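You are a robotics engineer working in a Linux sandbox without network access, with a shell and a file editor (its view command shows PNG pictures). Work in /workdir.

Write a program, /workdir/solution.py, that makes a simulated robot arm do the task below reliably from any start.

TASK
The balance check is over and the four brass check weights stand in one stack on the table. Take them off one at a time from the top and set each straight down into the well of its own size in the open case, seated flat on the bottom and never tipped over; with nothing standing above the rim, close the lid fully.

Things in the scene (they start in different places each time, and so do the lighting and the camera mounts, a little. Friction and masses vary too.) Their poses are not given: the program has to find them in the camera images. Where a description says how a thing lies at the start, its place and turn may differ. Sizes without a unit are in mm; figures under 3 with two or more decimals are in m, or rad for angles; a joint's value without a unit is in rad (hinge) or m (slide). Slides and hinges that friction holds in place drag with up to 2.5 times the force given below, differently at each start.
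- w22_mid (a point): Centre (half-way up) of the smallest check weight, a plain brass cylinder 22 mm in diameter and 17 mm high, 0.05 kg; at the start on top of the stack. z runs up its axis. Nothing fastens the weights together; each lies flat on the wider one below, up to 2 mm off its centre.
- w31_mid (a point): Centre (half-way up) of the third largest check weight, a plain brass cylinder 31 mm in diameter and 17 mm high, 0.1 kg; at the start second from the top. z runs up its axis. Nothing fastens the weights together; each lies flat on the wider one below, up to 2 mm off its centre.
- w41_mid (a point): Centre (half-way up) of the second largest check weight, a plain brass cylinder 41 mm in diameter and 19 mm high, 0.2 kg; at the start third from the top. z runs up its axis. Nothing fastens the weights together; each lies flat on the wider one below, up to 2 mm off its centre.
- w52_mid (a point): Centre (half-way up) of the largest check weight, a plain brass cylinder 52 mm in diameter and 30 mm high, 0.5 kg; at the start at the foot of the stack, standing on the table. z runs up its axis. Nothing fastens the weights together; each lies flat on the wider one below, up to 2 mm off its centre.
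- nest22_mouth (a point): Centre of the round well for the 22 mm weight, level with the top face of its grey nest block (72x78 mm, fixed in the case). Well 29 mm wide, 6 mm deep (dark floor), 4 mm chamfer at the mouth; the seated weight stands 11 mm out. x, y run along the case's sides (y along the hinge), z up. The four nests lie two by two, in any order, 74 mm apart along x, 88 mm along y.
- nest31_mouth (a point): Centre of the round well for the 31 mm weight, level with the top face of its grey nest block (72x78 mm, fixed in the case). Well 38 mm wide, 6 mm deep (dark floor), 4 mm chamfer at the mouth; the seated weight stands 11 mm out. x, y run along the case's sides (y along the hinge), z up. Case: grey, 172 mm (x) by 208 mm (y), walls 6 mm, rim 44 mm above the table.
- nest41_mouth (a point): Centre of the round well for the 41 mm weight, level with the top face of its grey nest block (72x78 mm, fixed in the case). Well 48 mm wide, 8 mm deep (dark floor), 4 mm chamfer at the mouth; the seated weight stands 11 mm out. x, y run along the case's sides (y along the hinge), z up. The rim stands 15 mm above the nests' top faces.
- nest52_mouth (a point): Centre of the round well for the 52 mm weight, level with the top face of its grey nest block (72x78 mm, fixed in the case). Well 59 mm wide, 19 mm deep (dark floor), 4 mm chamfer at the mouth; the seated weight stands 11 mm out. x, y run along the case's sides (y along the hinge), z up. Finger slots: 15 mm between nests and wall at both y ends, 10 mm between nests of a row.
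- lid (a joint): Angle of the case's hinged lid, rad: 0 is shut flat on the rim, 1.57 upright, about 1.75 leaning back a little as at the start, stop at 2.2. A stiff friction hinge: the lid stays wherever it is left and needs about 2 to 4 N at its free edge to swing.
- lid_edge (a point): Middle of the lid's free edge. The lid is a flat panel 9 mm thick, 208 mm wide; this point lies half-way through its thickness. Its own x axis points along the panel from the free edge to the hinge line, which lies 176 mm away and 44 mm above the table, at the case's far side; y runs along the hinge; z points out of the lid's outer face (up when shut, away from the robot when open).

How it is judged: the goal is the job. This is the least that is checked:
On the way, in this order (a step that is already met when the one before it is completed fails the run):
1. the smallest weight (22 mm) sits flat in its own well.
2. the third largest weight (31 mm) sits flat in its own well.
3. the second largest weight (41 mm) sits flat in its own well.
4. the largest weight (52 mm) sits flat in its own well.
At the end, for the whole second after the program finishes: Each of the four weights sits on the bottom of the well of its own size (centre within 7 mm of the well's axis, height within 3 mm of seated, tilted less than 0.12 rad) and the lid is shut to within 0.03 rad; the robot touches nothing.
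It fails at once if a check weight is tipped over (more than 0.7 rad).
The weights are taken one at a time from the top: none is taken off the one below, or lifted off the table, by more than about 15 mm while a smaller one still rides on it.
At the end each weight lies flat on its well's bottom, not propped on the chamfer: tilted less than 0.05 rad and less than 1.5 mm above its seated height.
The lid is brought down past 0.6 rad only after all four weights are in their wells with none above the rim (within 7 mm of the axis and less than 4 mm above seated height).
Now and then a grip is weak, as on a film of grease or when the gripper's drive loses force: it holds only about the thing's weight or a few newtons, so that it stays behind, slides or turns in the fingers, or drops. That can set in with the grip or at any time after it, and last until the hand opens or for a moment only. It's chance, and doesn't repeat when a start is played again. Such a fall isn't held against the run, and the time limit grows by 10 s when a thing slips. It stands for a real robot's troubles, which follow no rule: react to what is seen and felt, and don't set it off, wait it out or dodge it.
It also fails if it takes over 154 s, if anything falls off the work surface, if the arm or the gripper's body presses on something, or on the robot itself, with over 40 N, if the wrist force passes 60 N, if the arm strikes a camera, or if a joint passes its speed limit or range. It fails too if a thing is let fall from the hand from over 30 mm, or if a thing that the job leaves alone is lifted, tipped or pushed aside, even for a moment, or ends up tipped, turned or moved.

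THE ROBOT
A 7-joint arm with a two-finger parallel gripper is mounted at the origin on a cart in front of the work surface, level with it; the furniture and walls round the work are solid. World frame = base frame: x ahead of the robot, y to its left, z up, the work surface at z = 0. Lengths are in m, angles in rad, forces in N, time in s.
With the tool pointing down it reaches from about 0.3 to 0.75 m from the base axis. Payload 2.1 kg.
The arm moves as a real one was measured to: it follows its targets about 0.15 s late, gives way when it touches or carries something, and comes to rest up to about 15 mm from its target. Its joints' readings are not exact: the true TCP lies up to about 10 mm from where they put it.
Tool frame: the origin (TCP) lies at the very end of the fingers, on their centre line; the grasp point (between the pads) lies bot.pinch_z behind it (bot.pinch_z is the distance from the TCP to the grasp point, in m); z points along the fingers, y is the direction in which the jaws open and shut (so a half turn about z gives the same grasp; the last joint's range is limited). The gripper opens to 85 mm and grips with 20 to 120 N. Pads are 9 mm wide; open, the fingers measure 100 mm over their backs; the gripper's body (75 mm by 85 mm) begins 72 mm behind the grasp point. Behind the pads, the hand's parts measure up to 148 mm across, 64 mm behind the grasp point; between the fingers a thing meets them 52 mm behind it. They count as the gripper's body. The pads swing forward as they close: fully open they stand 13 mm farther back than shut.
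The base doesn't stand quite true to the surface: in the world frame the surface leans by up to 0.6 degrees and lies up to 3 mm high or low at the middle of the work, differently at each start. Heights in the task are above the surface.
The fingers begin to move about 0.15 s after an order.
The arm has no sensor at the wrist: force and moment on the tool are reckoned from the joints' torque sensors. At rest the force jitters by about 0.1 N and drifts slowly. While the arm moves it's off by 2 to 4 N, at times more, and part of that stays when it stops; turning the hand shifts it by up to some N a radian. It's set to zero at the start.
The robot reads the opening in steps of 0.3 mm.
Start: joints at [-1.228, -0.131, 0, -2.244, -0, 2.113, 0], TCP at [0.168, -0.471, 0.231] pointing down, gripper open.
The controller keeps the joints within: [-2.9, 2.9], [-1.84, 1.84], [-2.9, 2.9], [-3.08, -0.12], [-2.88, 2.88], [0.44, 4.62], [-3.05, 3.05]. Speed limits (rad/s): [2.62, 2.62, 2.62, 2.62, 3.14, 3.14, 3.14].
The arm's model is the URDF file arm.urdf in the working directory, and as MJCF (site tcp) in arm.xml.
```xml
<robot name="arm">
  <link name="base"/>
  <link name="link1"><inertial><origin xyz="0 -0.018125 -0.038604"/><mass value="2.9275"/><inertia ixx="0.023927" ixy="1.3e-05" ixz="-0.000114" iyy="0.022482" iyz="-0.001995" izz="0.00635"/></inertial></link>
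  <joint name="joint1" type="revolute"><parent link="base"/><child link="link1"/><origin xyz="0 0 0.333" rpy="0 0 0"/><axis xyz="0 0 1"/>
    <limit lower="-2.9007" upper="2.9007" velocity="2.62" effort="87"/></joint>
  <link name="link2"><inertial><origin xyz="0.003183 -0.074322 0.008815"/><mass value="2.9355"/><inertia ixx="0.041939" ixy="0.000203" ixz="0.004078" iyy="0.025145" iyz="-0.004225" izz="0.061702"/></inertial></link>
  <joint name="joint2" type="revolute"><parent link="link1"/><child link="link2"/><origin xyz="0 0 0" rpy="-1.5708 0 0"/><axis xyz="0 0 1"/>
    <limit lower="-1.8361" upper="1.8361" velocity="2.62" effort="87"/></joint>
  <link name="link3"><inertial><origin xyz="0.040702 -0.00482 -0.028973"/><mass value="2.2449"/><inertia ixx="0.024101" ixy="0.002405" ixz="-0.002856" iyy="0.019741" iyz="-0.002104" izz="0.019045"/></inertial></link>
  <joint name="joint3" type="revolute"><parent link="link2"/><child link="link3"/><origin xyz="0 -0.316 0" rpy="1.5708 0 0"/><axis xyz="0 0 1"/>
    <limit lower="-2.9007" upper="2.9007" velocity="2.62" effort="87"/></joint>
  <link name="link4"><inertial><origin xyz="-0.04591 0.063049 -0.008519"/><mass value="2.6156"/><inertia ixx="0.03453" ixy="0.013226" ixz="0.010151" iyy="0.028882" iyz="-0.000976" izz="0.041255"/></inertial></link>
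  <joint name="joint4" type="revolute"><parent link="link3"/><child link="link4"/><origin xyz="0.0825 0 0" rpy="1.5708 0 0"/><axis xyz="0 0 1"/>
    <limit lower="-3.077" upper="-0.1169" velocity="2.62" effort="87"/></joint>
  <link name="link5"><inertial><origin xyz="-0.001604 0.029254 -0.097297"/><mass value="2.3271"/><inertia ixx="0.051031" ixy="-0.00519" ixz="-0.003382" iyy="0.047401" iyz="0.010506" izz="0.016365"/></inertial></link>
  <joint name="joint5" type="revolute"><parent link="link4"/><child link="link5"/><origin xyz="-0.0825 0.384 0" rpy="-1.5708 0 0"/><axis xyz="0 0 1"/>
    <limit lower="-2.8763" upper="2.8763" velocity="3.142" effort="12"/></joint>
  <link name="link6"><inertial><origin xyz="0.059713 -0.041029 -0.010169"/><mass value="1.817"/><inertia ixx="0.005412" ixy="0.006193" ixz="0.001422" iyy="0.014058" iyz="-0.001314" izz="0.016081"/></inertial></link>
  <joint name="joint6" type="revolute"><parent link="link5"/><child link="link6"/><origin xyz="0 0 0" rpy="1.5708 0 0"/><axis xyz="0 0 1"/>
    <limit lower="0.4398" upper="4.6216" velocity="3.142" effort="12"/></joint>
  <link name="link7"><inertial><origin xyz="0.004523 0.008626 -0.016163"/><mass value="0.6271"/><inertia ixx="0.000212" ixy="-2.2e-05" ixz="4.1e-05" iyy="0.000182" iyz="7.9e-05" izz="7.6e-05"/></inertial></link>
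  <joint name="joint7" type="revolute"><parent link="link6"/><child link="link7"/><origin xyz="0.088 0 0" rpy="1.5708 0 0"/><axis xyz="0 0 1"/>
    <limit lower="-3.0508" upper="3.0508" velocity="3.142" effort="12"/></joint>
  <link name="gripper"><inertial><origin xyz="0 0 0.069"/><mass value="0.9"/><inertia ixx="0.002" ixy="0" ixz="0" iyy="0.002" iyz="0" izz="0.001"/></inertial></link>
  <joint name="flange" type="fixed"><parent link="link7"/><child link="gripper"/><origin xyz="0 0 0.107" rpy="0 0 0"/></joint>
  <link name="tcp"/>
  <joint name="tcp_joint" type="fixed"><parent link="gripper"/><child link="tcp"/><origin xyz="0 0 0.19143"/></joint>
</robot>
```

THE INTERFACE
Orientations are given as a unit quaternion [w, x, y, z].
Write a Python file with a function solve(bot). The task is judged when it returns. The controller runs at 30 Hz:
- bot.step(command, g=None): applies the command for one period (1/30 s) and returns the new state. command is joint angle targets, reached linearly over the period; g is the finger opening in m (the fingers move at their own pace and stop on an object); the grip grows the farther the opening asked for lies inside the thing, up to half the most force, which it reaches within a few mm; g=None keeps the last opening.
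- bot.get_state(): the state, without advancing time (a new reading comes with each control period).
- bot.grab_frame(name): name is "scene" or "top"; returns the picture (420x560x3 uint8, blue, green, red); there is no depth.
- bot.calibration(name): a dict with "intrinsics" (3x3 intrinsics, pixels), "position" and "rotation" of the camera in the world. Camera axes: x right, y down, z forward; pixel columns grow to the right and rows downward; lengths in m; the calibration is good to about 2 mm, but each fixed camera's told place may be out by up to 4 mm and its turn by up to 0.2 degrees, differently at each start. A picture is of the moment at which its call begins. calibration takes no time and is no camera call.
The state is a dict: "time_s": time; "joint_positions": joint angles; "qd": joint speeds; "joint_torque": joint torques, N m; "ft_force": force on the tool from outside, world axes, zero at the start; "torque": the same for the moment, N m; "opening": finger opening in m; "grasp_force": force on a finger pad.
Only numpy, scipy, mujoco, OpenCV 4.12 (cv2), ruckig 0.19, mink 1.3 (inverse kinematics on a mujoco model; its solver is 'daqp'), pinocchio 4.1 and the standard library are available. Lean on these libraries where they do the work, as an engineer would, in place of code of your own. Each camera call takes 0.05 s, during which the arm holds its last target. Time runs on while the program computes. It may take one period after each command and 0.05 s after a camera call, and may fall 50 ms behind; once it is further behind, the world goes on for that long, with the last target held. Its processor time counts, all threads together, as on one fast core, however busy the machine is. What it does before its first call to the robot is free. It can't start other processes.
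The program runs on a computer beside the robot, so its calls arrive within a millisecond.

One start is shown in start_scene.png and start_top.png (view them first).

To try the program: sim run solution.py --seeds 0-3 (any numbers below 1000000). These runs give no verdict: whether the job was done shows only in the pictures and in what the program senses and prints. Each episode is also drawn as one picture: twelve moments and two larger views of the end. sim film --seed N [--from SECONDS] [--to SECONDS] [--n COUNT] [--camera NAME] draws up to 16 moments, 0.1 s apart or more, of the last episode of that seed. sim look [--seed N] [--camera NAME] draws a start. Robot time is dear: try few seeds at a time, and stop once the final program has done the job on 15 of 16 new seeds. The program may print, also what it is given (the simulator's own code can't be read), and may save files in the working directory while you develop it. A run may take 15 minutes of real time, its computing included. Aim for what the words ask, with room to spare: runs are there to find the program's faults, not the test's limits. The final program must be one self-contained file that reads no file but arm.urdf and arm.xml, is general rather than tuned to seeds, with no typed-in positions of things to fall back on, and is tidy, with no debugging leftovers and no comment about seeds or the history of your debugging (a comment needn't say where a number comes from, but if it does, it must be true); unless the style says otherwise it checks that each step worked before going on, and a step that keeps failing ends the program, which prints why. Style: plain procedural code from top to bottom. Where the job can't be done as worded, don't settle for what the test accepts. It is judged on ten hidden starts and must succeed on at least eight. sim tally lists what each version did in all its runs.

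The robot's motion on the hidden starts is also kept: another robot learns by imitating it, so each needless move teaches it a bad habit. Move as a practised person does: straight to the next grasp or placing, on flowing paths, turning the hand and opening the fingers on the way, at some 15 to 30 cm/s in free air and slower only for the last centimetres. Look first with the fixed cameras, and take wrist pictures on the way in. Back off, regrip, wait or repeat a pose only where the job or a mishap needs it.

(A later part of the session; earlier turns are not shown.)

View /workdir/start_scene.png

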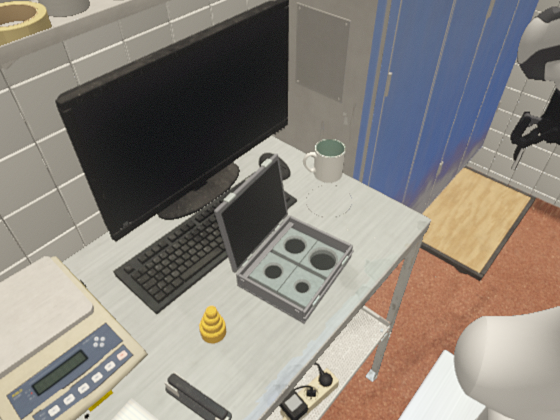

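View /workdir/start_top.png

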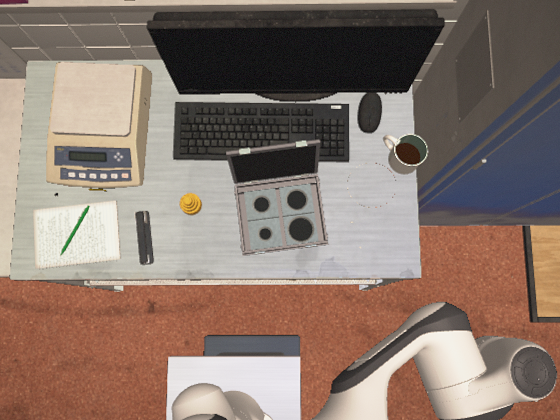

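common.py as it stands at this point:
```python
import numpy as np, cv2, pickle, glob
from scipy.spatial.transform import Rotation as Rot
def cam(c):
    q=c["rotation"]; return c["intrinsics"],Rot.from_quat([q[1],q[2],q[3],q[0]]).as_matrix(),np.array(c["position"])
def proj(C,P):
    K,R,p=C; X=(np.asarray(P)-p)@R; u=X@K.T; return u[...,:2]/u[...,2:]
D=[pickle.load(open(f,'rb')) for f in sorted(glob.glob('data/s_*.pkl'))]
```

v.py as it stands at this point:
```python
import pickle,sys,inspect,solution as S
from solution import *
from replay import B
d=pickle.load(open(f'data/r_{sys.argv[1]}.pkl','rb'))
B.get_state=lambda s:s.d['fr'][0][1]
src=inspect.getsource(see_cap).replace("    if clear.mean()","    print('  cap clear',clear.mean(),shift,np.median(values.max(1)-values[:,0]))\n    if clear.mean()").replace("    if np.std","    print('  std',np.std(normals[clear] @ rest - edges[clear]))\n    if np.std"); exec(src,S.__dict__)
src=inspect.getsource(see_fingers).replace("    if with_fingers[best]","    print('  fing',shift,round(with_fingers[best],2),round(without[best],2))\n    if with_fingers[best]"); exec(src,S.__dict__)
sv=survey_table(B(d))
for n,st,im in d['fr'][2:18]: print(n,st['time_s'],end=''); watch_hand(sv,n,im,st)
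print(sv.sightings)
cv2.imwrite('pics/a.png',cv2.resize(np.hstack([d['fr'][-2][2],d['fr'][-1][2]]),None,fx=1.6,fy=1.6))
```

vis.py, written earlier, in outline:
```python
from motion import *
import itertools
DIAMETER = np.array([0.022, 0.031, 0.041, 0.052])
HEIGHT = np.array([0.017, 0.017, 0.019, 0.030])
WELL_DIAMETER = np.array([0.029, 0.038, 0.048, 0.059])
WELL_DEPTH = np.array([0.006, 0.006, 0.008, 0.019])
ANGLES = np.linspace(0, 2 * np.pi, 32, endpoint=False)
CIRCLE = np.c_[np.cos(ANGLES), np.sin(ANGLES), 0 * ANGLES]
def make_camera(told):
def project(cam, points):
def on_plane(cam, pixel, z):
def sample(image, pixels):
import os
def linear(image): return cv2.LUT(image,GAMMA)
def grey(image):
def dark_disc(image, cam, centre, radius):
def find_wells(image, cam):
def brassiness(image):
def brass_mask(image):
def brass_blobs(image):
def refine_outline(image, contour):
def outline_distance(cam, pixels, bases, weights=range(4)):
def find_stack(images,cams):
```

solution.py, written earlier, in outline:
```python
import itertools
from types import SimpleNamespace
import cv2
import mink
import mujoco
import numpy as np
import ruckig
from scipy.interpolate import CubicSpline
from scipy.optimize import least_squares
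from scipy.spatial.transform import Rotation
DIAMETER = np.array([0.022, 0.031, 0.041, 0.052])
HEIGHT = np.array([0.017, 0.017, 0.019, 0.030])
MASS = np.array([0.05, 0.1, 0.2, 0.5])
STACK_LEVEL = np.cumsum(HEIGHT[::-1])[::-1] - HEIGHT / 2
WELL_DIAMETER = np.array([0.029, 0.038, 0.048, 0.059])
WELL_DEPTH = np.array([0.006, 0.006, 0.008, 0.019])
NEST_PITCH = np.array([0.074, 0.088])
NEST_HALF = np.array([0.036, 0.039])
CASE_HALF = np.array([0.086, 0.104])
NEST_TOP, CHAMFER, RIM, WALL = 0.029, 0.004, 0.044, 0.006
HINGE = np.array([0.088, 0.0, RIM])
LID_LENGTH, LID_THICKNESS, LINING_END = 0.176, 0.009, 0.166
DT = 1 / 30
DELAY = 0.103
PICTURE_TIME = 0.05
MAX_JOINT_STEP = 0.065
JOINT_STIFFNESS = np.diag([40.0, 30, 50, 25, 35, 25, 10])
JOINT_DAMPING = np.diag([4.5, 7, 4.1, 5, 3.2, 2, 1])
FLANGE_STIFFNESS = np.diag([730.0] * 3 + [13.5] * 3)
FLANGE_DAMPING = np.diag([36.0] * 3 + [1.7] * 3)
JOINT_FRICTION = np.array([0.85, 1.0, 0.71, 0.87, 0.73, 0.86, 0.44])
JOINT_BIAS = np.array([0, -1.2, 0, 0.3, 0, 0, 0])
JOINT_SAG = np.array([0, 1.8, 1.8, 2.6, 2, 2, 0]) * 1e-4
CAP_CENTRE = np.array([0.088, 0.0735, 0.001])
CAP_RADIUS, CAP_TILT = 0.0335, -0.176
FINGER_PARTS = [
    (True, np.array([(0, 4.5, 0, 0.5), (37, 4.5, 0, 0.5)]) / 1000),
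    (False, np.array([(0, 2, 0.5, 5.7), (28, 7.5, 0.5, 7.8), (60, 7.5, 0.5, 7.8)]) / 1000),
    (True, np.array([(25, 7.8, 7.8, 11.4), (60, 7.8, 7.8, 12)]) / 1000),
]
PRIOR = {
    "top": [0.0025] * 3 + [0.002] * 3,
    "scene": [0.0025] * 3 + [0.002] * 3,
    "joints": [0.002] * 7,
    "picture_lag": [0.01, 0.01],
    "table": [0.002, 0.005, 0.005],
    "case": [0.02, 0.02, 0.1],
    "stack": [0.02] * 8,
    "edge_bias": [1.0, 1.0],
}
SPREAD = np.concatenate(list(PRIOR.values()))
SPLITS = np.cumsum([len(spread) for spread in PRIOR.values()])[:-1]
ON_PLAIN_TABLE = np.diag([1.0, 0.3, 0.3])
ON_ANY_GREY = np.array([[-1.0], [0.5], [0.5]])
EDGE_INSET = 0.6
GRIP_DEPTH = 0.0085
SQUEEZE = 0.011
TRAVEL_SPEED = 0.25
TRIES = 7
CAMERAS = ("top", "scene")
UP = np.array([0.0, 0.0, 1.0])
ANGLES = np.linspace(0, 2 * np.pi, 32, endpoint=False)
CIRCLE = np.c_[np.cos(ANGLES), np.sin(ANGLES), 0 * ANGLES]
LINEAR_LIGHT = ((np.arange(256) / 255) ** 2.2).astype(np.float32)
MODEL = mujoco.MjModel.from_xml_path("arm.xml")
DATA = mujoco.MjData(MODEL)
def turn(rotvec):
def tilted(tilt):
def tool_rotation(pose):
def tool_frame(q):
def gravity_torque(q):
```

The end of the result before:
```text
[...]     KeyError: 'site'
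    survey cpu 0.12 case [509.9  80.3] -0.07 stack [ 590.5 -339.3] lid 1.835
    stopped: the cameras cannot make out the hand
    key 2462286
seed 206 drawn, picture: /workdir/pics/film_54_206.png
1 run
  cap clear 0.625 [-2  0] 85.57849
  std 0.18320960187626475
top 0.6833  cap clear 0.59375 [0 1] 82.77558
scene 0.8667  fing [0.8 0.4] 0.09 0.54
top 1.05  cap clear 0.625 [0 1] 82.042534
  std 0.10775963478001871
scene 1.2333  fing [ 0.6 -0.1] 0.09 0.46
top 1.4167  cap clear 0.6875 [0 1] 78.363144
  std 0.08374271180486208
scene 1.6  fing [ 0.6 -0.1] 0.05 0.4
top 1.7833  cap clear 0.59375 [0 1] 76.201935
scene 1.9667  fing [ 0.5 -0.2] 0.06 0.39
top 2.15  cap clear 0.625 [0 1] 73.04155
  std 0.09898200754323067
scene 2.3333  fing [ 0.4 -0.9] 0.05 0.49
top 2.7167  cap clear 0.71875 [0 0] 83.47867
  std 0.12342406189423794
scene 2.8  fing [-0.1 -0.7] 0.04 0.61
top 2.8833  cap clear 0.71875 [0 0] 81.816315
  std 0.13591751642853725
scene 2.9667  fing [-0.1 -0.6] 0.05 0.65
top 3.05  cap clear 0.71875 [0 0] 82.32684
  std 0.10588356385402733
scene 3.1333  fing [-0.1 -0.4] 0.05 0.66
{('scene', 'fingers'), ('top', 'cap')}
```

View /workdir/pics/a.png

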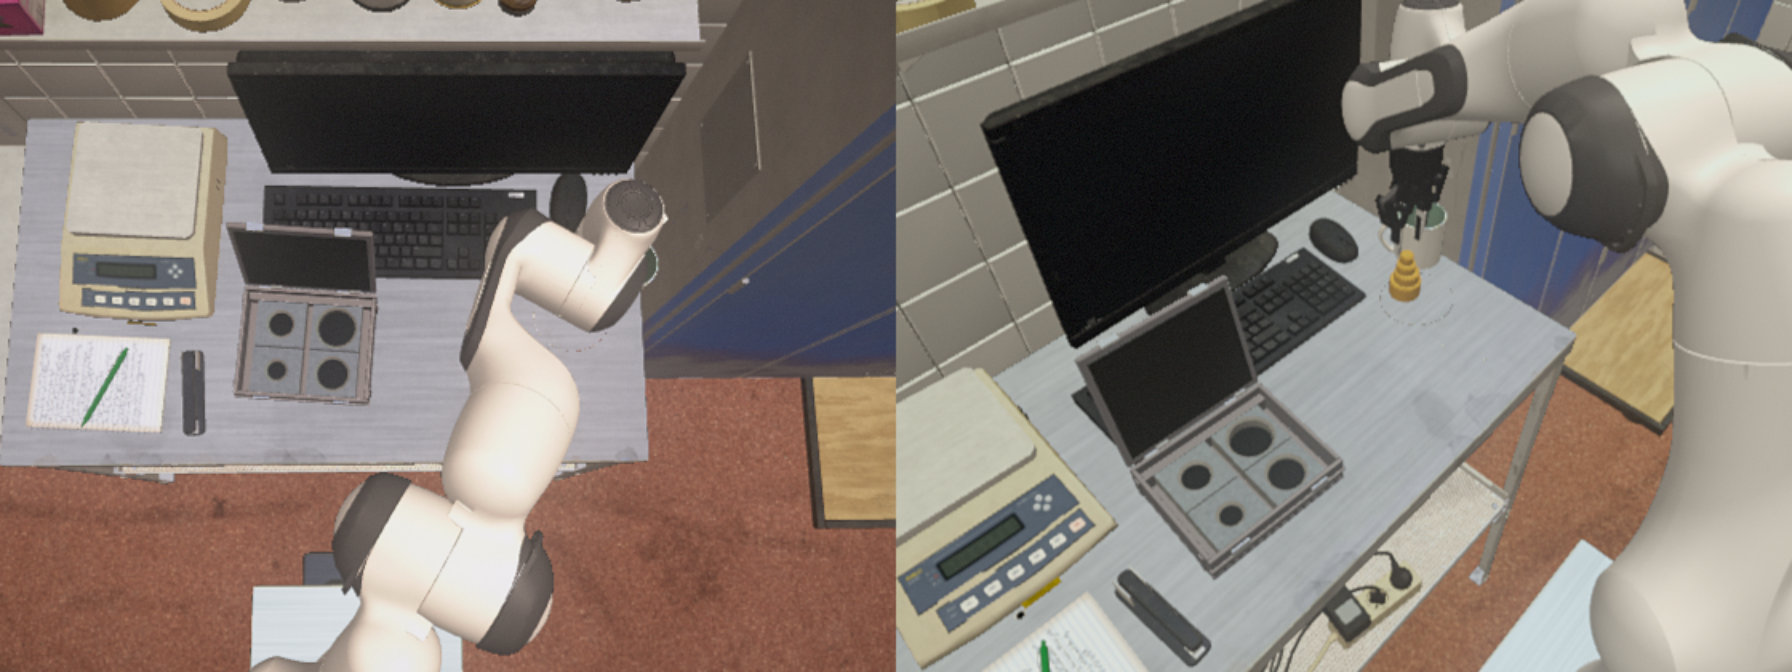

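```bash
cd /workdir; mkdir -p looks; for s in $(seq 300 379); do sim look --seed $s --camera top >/dev/null; cp pics/look_$s*.png looks/; done; ls looks | head -3; cat > v.py <<'E'
import glob,pickle
from solution import *
from common import D
def green(im):
    b=blobs(cv2.inRange(cv2.cvtColor(im,cv2.COLOR_BGR2HSV),(55,45,40),(95,255,255)),20); return b
R=[]
for f in sorted(glob.glob('looks/*')):
    im=cv2.imread(f); st=[b for b in blobs(brass_mask(im,115),200) if cv2.contourArea(b)<600 and 120<b.mean(0)[1]<290 and 100<b.mean(0)[0]<430]
    g=[b for b in green(im) if b.mean(0)[0]>330 and b.mean(0)[1]>90]
    if len(st)!=1 or not g: print(f,len(st),len(g),im.shape); continue
    s=st[0].mean(0); m=max(g,key=len).mean(0); R.append((np.linalg.norm(s-m),s-m,im,f))
R.sort(key=lambda r:r[0]); print([(r[3][11:14],r[1].round().astype(int).tolist()) for r in R])
t=[cv2.resize(r[2][100:290,120:460],None,fx=1.4,fy=1.4,interpolation=cv2.INTER_CUBIC) for r in R[:12]+R[-8:]]
cv2.imwrite('pics/a.png',np.vstack([np.hstack(t[i:i+4]) for i in range(0,20,4)]))
E
python v.py
```

View /workdir/pics/a.png

```text
[]
cp: cannot stat 'pics/look_300*.png': No such file or directory
cp: cannot stat 'pics/look_301*.png': No such file or directory
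cp: cannot stat 'pics/look_302*.png': No such file or directory
cp: cannot stat 'pics/look_303*.png': No such file or directory
cp: cannot stat 'pics/look_304*.png': No such file or directory
cp: cannot stat 'pics/look_305*.png': No such file or directory
cp: cannot stat 'pics/look_306*.png': No such file or directory
cp: cannot stat 'pics/look_307*.png': No such file or directory
cp: cannot stat 'pics/look_308*.png': No such file or directory
cp: cannot stat 'pics/look_309*.png': No such file or directory
cp: cannot stat 'pics/look_310*.png': No such file or directory
cp: cannot stat 'pics/look_311*.png': No such file or directory
cp: cannot stat 'pics/look_312*.png': No such file or directory
cp: cannot stat 'pics/look_313*.png': No such file or directory
cp: cannot stat 'pics/look_314*.png': No such file or directory
cp: cannot stat 'pics/look_315*.png': No such file or directory
cp: cannot stat 'pics/look_316*.png': No such file or directory
cp: cannot stat 'pics/look_317*.png': No such file or directory
cp: cannot stat 'pics/look_318*.png': No such file or directory
cp: cannot stat 'pics/look_319*.png': No such file or directory
cp: cannot stat 'pics/look_320*.png': No such file or directory
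cp: cannot stat 'pics/look_321*.png': No such file or directory
cp: cannot stat 'pics/look_322*.png': No such file or directory
cp: cannot stat 'pics/look_323*.png': No such file or directory
cp: cannot stat 'pics/look_324*.png': No such file or directory
cp: cannot stat 'pics/look_325*.png': No such file or directory
cp: cannot stat 'pics/look_326*.png': No such file or directory
cp: cannot stat 'pics/look_327*.png': No such file or directory
cp: cannot stat 'pics/look_328*.png': No such file or directory
cp: cannot stat 'pics/look_329*.png': No such file or directory
cp: cannot stat 'pics/look_330*.png': No such file or directory
cp: cannot stat 'pics/look_331*.png': No such file or directory
cp: cannot stat 'pics/look_332*.png': No such file or directory
cp: cannot stat 'pics/look_333*.png': No such file or directory
cp: cannot stat 'pics/look_334*.png': No such file or directory
cp: cannot stat 'pics/look_335*.png': No such file or directory
cp: cannot stat 'pics/look_336*.png': No such file or directory
cp: cannot stat 'pics/look_337*.png': No such file or directory
cp: cannot stat 'pics/look_338*.png': No such file or directory
cp: cannot stat 'pics/look_339*.png': No such file or directory
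cp: cannot stat 'pics/look_340*.png': No such file or directory
cp: cannot stat 'pics/look_341*.png': No such file or directory
cp: cannot stat 'pics/look_342*.png': No such file or directory
cp: cannot stat 'pics/look_343*.png': No such file or directory
cp: cannot stat 'pics/look_344*.png': No such file or directory
cp: cannot stat 'pics/look_345*.png': No such file or directory
cp: cannot stat 'pics/look_346*.png': No such file or directory
cp: cannot stat 'pics/look_347*.png': No such file or directory
cp: cannot stat 'pics/look_348*.png': No such file or directory
cp: cannot stat 'pics/look_349*.png': No such file or directory
cp: cannot stat 'pics/look_350*.png': No such file or directory
cp: cannot stat 'pics/look_351*.png': No such file or directory
cp: cannot stat 'pics/look_352*.png': No such file or directory
cp: cannot stat 'pics/look_353*.png': No such file or directory
cp: cannot stat 'pics/look_354*.png': No such file or directory
cp: cannot stat 'pics/look_355*.png': No such file or directory
cp: cannot stat 'pics/look_356*.png': No such file or directory
cp: cannot stat 'pics/look_357*.png': No such file or directory
cp: cannot stat 'pics/look_358*.png': No such file or directory
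cp: cannot stat 'pics/look_359*.png': No such file or directory
cp: cannot stat 'pics/look_360*.png': No such file or directory
cp: cannot stat 'pics/look_361*.png': No such file or directory
cp: cannot stat 'pics/look_362*.png': No such file or directory
cp: cannot stat 'pics/look_363*.png': No such file or directory
cp: cannot stat 'pics/look_364*.png': No such file or directory
cp: cannot stat 'pics/look_365*.png': No such file or directory
cp: cannot stat 'pics/look_366*.png': No such file or directory
cp: cannot stat 'pics/look_367*.png': No such file or directory
cp: cannot stat 'pics/look_368*.png': No such file or directory
cp: cannot stat 'pics/look_369*.png': No such file or directory
cp: cannot stat 'pics/look_370*.png': No such file or directory
cp: cannot stat 'pics/look_371*.png': No such file or directory
cp: cannot stat 'pics/look_372*.png': No such file or directory
cp: cannot stat 'pics/look_373*.png': No such file or directory
cp: cannot stat 'pics/look_374*.png': No such file or directory
cp: cannot stat 'pics/look_375*.png': No such file or directory
cp: cannot stat 'pics/look_376*.png': No such file or directory
cp: cannot stat 'pics/look_377*.png': No such file or directory
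cp: cannot stat 'pics/look_378*.png': No such file or directory
cp: cannot stat 'pics/look_379*.png': No such file or directory
Traceback (most recent call last):
  File "/workdir/v.py", line 14, in <module>
    cv2.imwrite('pics/a.png',np.vstack([np.hstack(t[i:i+4]) for i in range(0,20,4)]))
                                        ~~~~~~~~~^^^^^^^^^^
ValueError: need at least one array to concatenate
```

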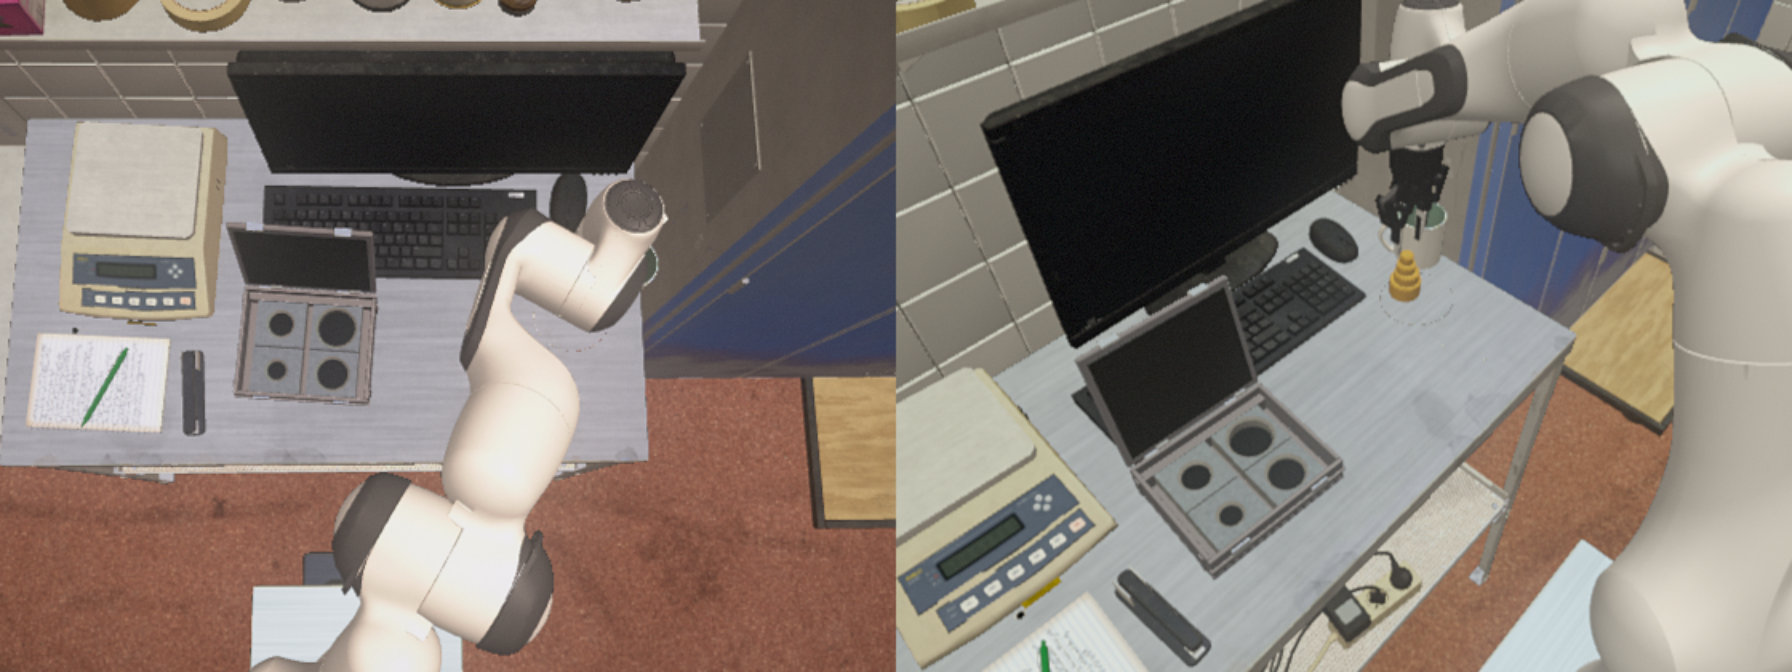

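```bash
cd /workdir; sim look --seed 300 --camera top; ls pics | grep -c look; ls -t pics | head -5
```

```text
picture: /workdir/pics/look_84.png
84
look_84.png
look_83.png
look_82.png
look_81.png
look_80.png
```

```bash
cd /workdir; for k in $(seq 4 83); do cp pics/look_$k.png looks/look_$((k+296)).png; done; python v.py
```

View /workdir/pics/a.png

```text
looks/look_300.png 1 0 (420, 560, 3)
looks/look_301.png 1 0 (420, 560, 3)
looks/look_302.png 1 0 (420, 560, 3)
looks/look_303.png 1 0 (420, 560, 3)
looks/look_304.png 1 0 (420, 560, 3)
looks/look_305.png 1 0 (420, 560, 3)
looks/look_306.png 1 0 (420, 560, 3)
looks/look_307.png 1 0 (420, 560, 3)
looks/look_308.png 1 0 (420, 560, 3)
looks/look_309.png 1 0 (420, 560, 3)
looks/look_310.png 1 0 (420, 560, 3)
looks/look_311.png 1 0 (420, 560, 3)
looks/look_312.png 1 0 (420, 560, 3)
looks/look_313.png 1 0 (420, 560, 3)
looks/look_314.png 1 0 (420, 560, 3)
looks/look_315.png 1 0 (420, 560, 3)
looks/look_316.png 1 0 (420, 560, 3)
looks/look_317.png 1 0 (420, 560, 3)
looks/look_318.png 1 0 (420, 560, 3)
looks/look_319.png 1 0 (420, 560, 3)
looks/look_320.png 1 0 (420, 560, 3)
looks/look_321.png 1 0 (420, 560, 3)
looks/look_322.png 1 0 (420, 560, 3)
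looks/look_323.png 1 0 (420, 560, 3)
looks/look_324.png 1 0 (420, 560, 3)
looks/look_325.png 1 0 (420, 560, 3)
looks/look_326.png 1 0 (420, 560, 3)
looks/look_327.png 1 0 (420, 560, 3)
looks/look_328.png 1 0 (420, 560, 3)
looks/look_329.png 1 0 (420, 560, 3)
looks/look_330.png 1 0 (420, 560, 3)
looks/look_331.png 1 0 (420, 560, 3)
looks/look_332.png 1 0 (420, 560, 3)
looks/look_333.png 1 0 (420, 560, 3)
looks/look_334.png 1 0 (420, 560, 3)
looks/look_335.png 1 0 (420, 560, 3)
looks/look_336.png 1 0 (420, 560, 3)
looks/look_337.png 1 0 (420, 560, 3)
looks/look_338.png 1 0 (420, 560, 3)
looks/look_339.png 1 0 (420, 560, 3)
looks/look_340.png 1 0 (420, 560, 3)
looks/look_341.png 1 0 (420, 560, 3)
looks/look_342.png 1 0 (420, 560, 3)
looks/look_343.png 1 0 (420, 560, 3)
looks/look_344.png 1 0 (420, 560, 3)
looks/look_345.png 1 0 (420, 560, 3)
looks/look_346.png 1 0 (420, 560, 3)
looks/look_347.png 1 0 (420, 560, 3)
looks/look_348.png 1 0 (420, 560, 3)
looks/look_349.png 1 0 (420, 560, 3)
looks/look_350.png 1 0 (420, 560, 3)
looks/look_351.png 1 0 (420, 560, 3)
looks/look_352.png 1 0 (420, 560, 3)
looks/look_353.png 1 0 (420, 560, 3)
looks/look_354.png 1 0 (420, 560, 3)
looks/look_355.png 1 0 (420, 560, 3)
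looks/look_356.png 1 0 (420, 560, 3)
looks/look_357.png 1 0 (420, 560, 3)
looks/look_358.png 1 0 (420, 560, 3)
looks/look_359.png 1 0 (420, 560, 3)
looks/look_360.png 1 0 (420, 560, 3)
looks/look_361.png 1 0 (420, 560, 3)
looks/look_362.png 1 0 (420, 560, 3)
looks/look_363.png 1 0 (420, 560, 3)
looks/look_364.png 1 0 (420, 560, 3)
looks/look_365.png 1 0 (420, 560, 3)
looks/look_366.png 1 0 (420, 560, 3)
looks/look_367.png 1 0 (420, 560, 3)
looks/look_368.png 1 0 (420, 560, 3)
looks/look_369.png 1 0 (420, 560, 3)
looks/look_370.png 1 0 (420, 560, 3)
looks/look_371.png 1 0 (420, 560, 3)
looks/look_372.png 1 0 (420, 560, 3)
looks/look_373.png 1 0 (420, 560, 3)
looks/look_374.png 1 0 (420, 560, 3)
looks/look_375.png 1 0 (420, 560, 3)
looks/look_376.png 1 0 (420, 560, 3)
looks/look_377.png 1 0 (420, 560, 3)
looks/look_378.png 1 0 (420, 560, 3)
looks/look_379.png 1 0 (420, 560, 3)
[]
Traceback (most recent call last):
  File "/workdir/v.py", line 14, in <module>
    cv2.imwrite('pics/a.png',np.vstack([np.hstack(t[i:i+4]) for i in range(0,20,4)]))
                                        ~~~~~~~~~^^^^^^^^^^
ValueError: need at least one array to concatenate
```

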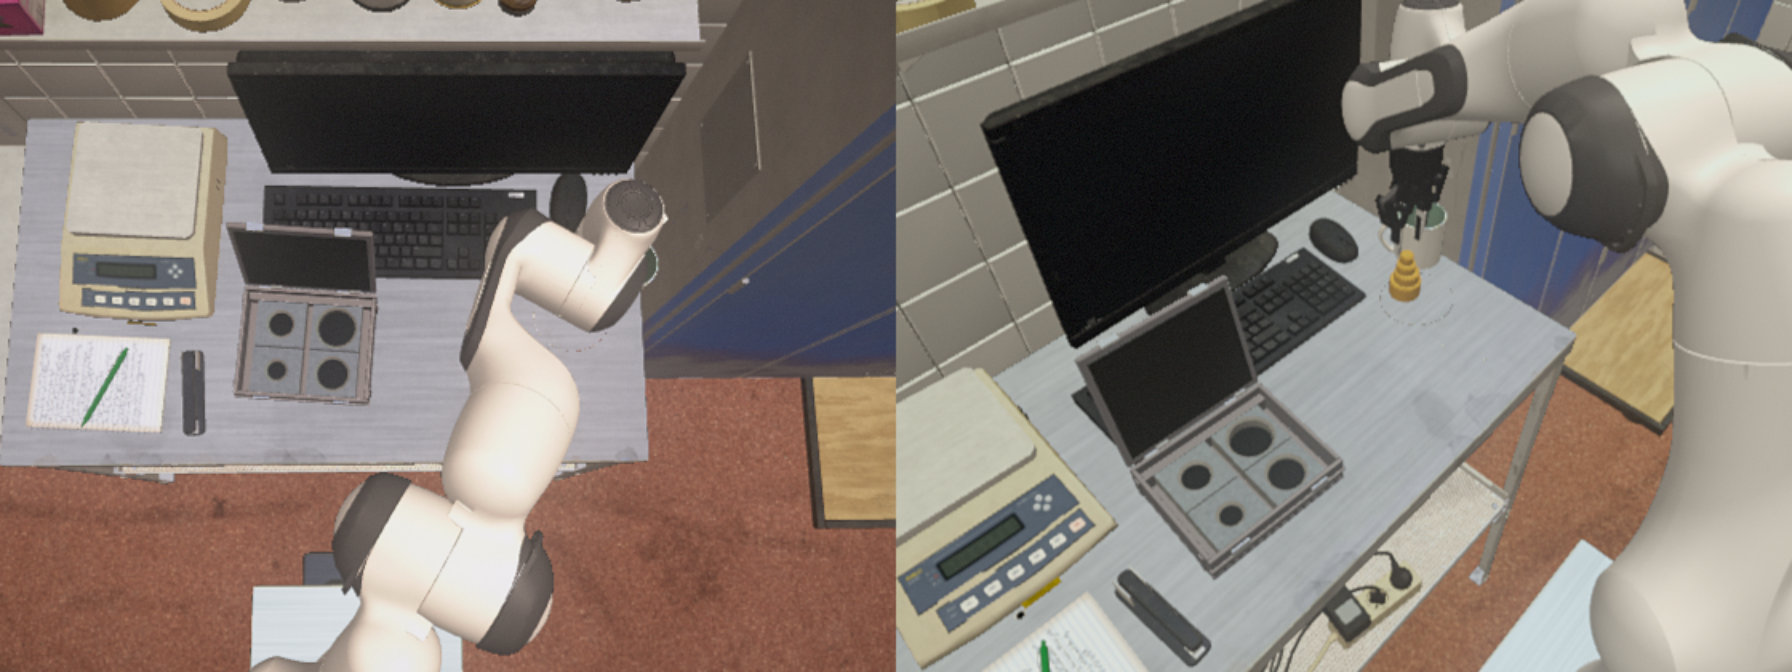

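```bash
cd /workdir; cat > v.py <<'E'
import glob,pickle
from solution import *
from common import D,cam
from vis import make_camera
def coffee(im):
    b=blobs(cv2.inRange(cv2.cvtColor(im,cv2.COLOR_BGR2HSV),(0,50,20),(20,255,115)),150)
    return [x for x in b if 370<x.mean(0)[0]<450 and 120<x.mean(0)[1]<190 and cv2.contourArea(x)<600]
R=[]
for f in sorted(glob.glob('looks/*')):
    im=cv2.imread(f); st=[b for b in blobs(brass_mask(im,115),200) if cv2.contourArea(b)<600 and 120<b.mean(0)[1]<290 and 100<b.mean(0)[0]<430]
    g=coffee(im); s=st[0].mean(0); m=g[0].mean(0) if g else np.array([408,155])
    R.append((np.linalg.norm(s-m),s-m,im,f))
R.sort(key=lambda r:r[0]); print([(r[3][11:14],r[1].round().astype(int).tolist()) for r in R])
t=[cv2.resize(r[2][100:290,120:460],None,fx=1.4,fy=1.4,interpolation=cv2.INTER_CUBIC) for r in R[:12]+R[-8:]]
cv2.imwrite('pics/c.png',np.vstack([np.hstack(t[i:i+4]) for i in range(0,20,4)]))
d=pickle.load(open('data/r_2462286.pkl','rb')); r=[]
for n,st,im in d['fr'][:2]:
    c=cam(d['cal'][n]); c=SimpleNamespace(K=c[0],axes=c[1],position=c[2]); u=project(c,np.array([.62,-.4,.05])).round(); a=cv2.resize(cv2.getRectSubPix(im,(101,101),tuple(u)),None,fx=8,fy=8,interpolation=cv2.INTER_CUBIC)
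    for z in (0,.09): cv2.polylines(a,[((project(c,[.63,-.455,z]+.042*CIRCLE)-u+50.5)*8).astype(np.int32)],True,(0,0,255))
    r.append(a)
cv2.imwrite('pics/b.png',np.hstack(r))
E
python v.py
```

View /workdir/pics/c.png

View /workdir/pics/b.png

```text
[('318', [-44, 25]), ('312', [-41, 35]), ('358', [-49, 35]), ('315', [-56, 32]), ('359', [-60, 32]), ('351', [-51, 49]), ('316', [-62, 34]), ('365', [-34, 64]), ('378', [-60, 43]), ('371', [-57, 49]), ('334', [-72, 30]), ('363', [-44, 67]), ('344', [-65, 47]), ('377', [-46, 66]), ('328', [-52, 63]), ('346', [-66, 49]), ('332', [-66, 50]), ('311', [-75, 34]), ('362', [-54, 66]), ('325', [-46, 76]), ('375', [-70, 58]), ('361', [-79, 46]), ('379', [-45, 81]), ('347', [-53, 78]), ('353', [-50, 81]), ('307', [-57, 82]), ('313', [-67, 75]), ('342', [-49, 90]), ('370', [-71, 76]), ('340', [-97, 36]), ('309', [-73, 77]), ('343', [-100, 37]), ('364', [-97, 48]), ('326', [-64, 87]), ('327', [-89, 66]), ('349', [-102, 47]), ('355', [-96, 65]), ('374', [-91, 79]), ('304', [-79, 107]), ('376', [-127, 47]), ('369', [-106, 85]), ('310', [-110, 91]), ('330', [-125, 79]), ('335', [-137, 59]), ('321', [-142, 58]), ('368', [-155, 29]), ('301', [-140, 79]), ('336', [-164, 24]), ('303', [-155, 71]), ('320', [-168, 39]), ('341', [-157, 76]), ('319', [-153, 84]), ('324', [-158, 77]), ('302', [-171, 60]), ('305', [-173, 65]), ('350', [-167, 81]), ('300', [-184, 44]), ('308', [-185, 55]), ('339', [-201, 28]), ('366', [-200, 44]), ('337', [-193, 70]), ('356', [-192, 71]), ('338', [-196, 62]), ('372', [-190, 79]), ('322', [-203, 42]), ('352', [-211, 37]), ('360', [-198, 86]), ('331', [-202, 79]), ('345', [-216, 33]), ('354', [-216, 36]), ('373', [-199, 92]), ('357', [-205, 80]), ('348', [-208, 81]), ('317', [-221, 49]), ('323', [-210, 87]), ('329', [-222, 73]), ('306', [-222, 81]), ('333', [-225, 86]), ('367', [-233, 73]), ('314', [-229, 86])]
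```

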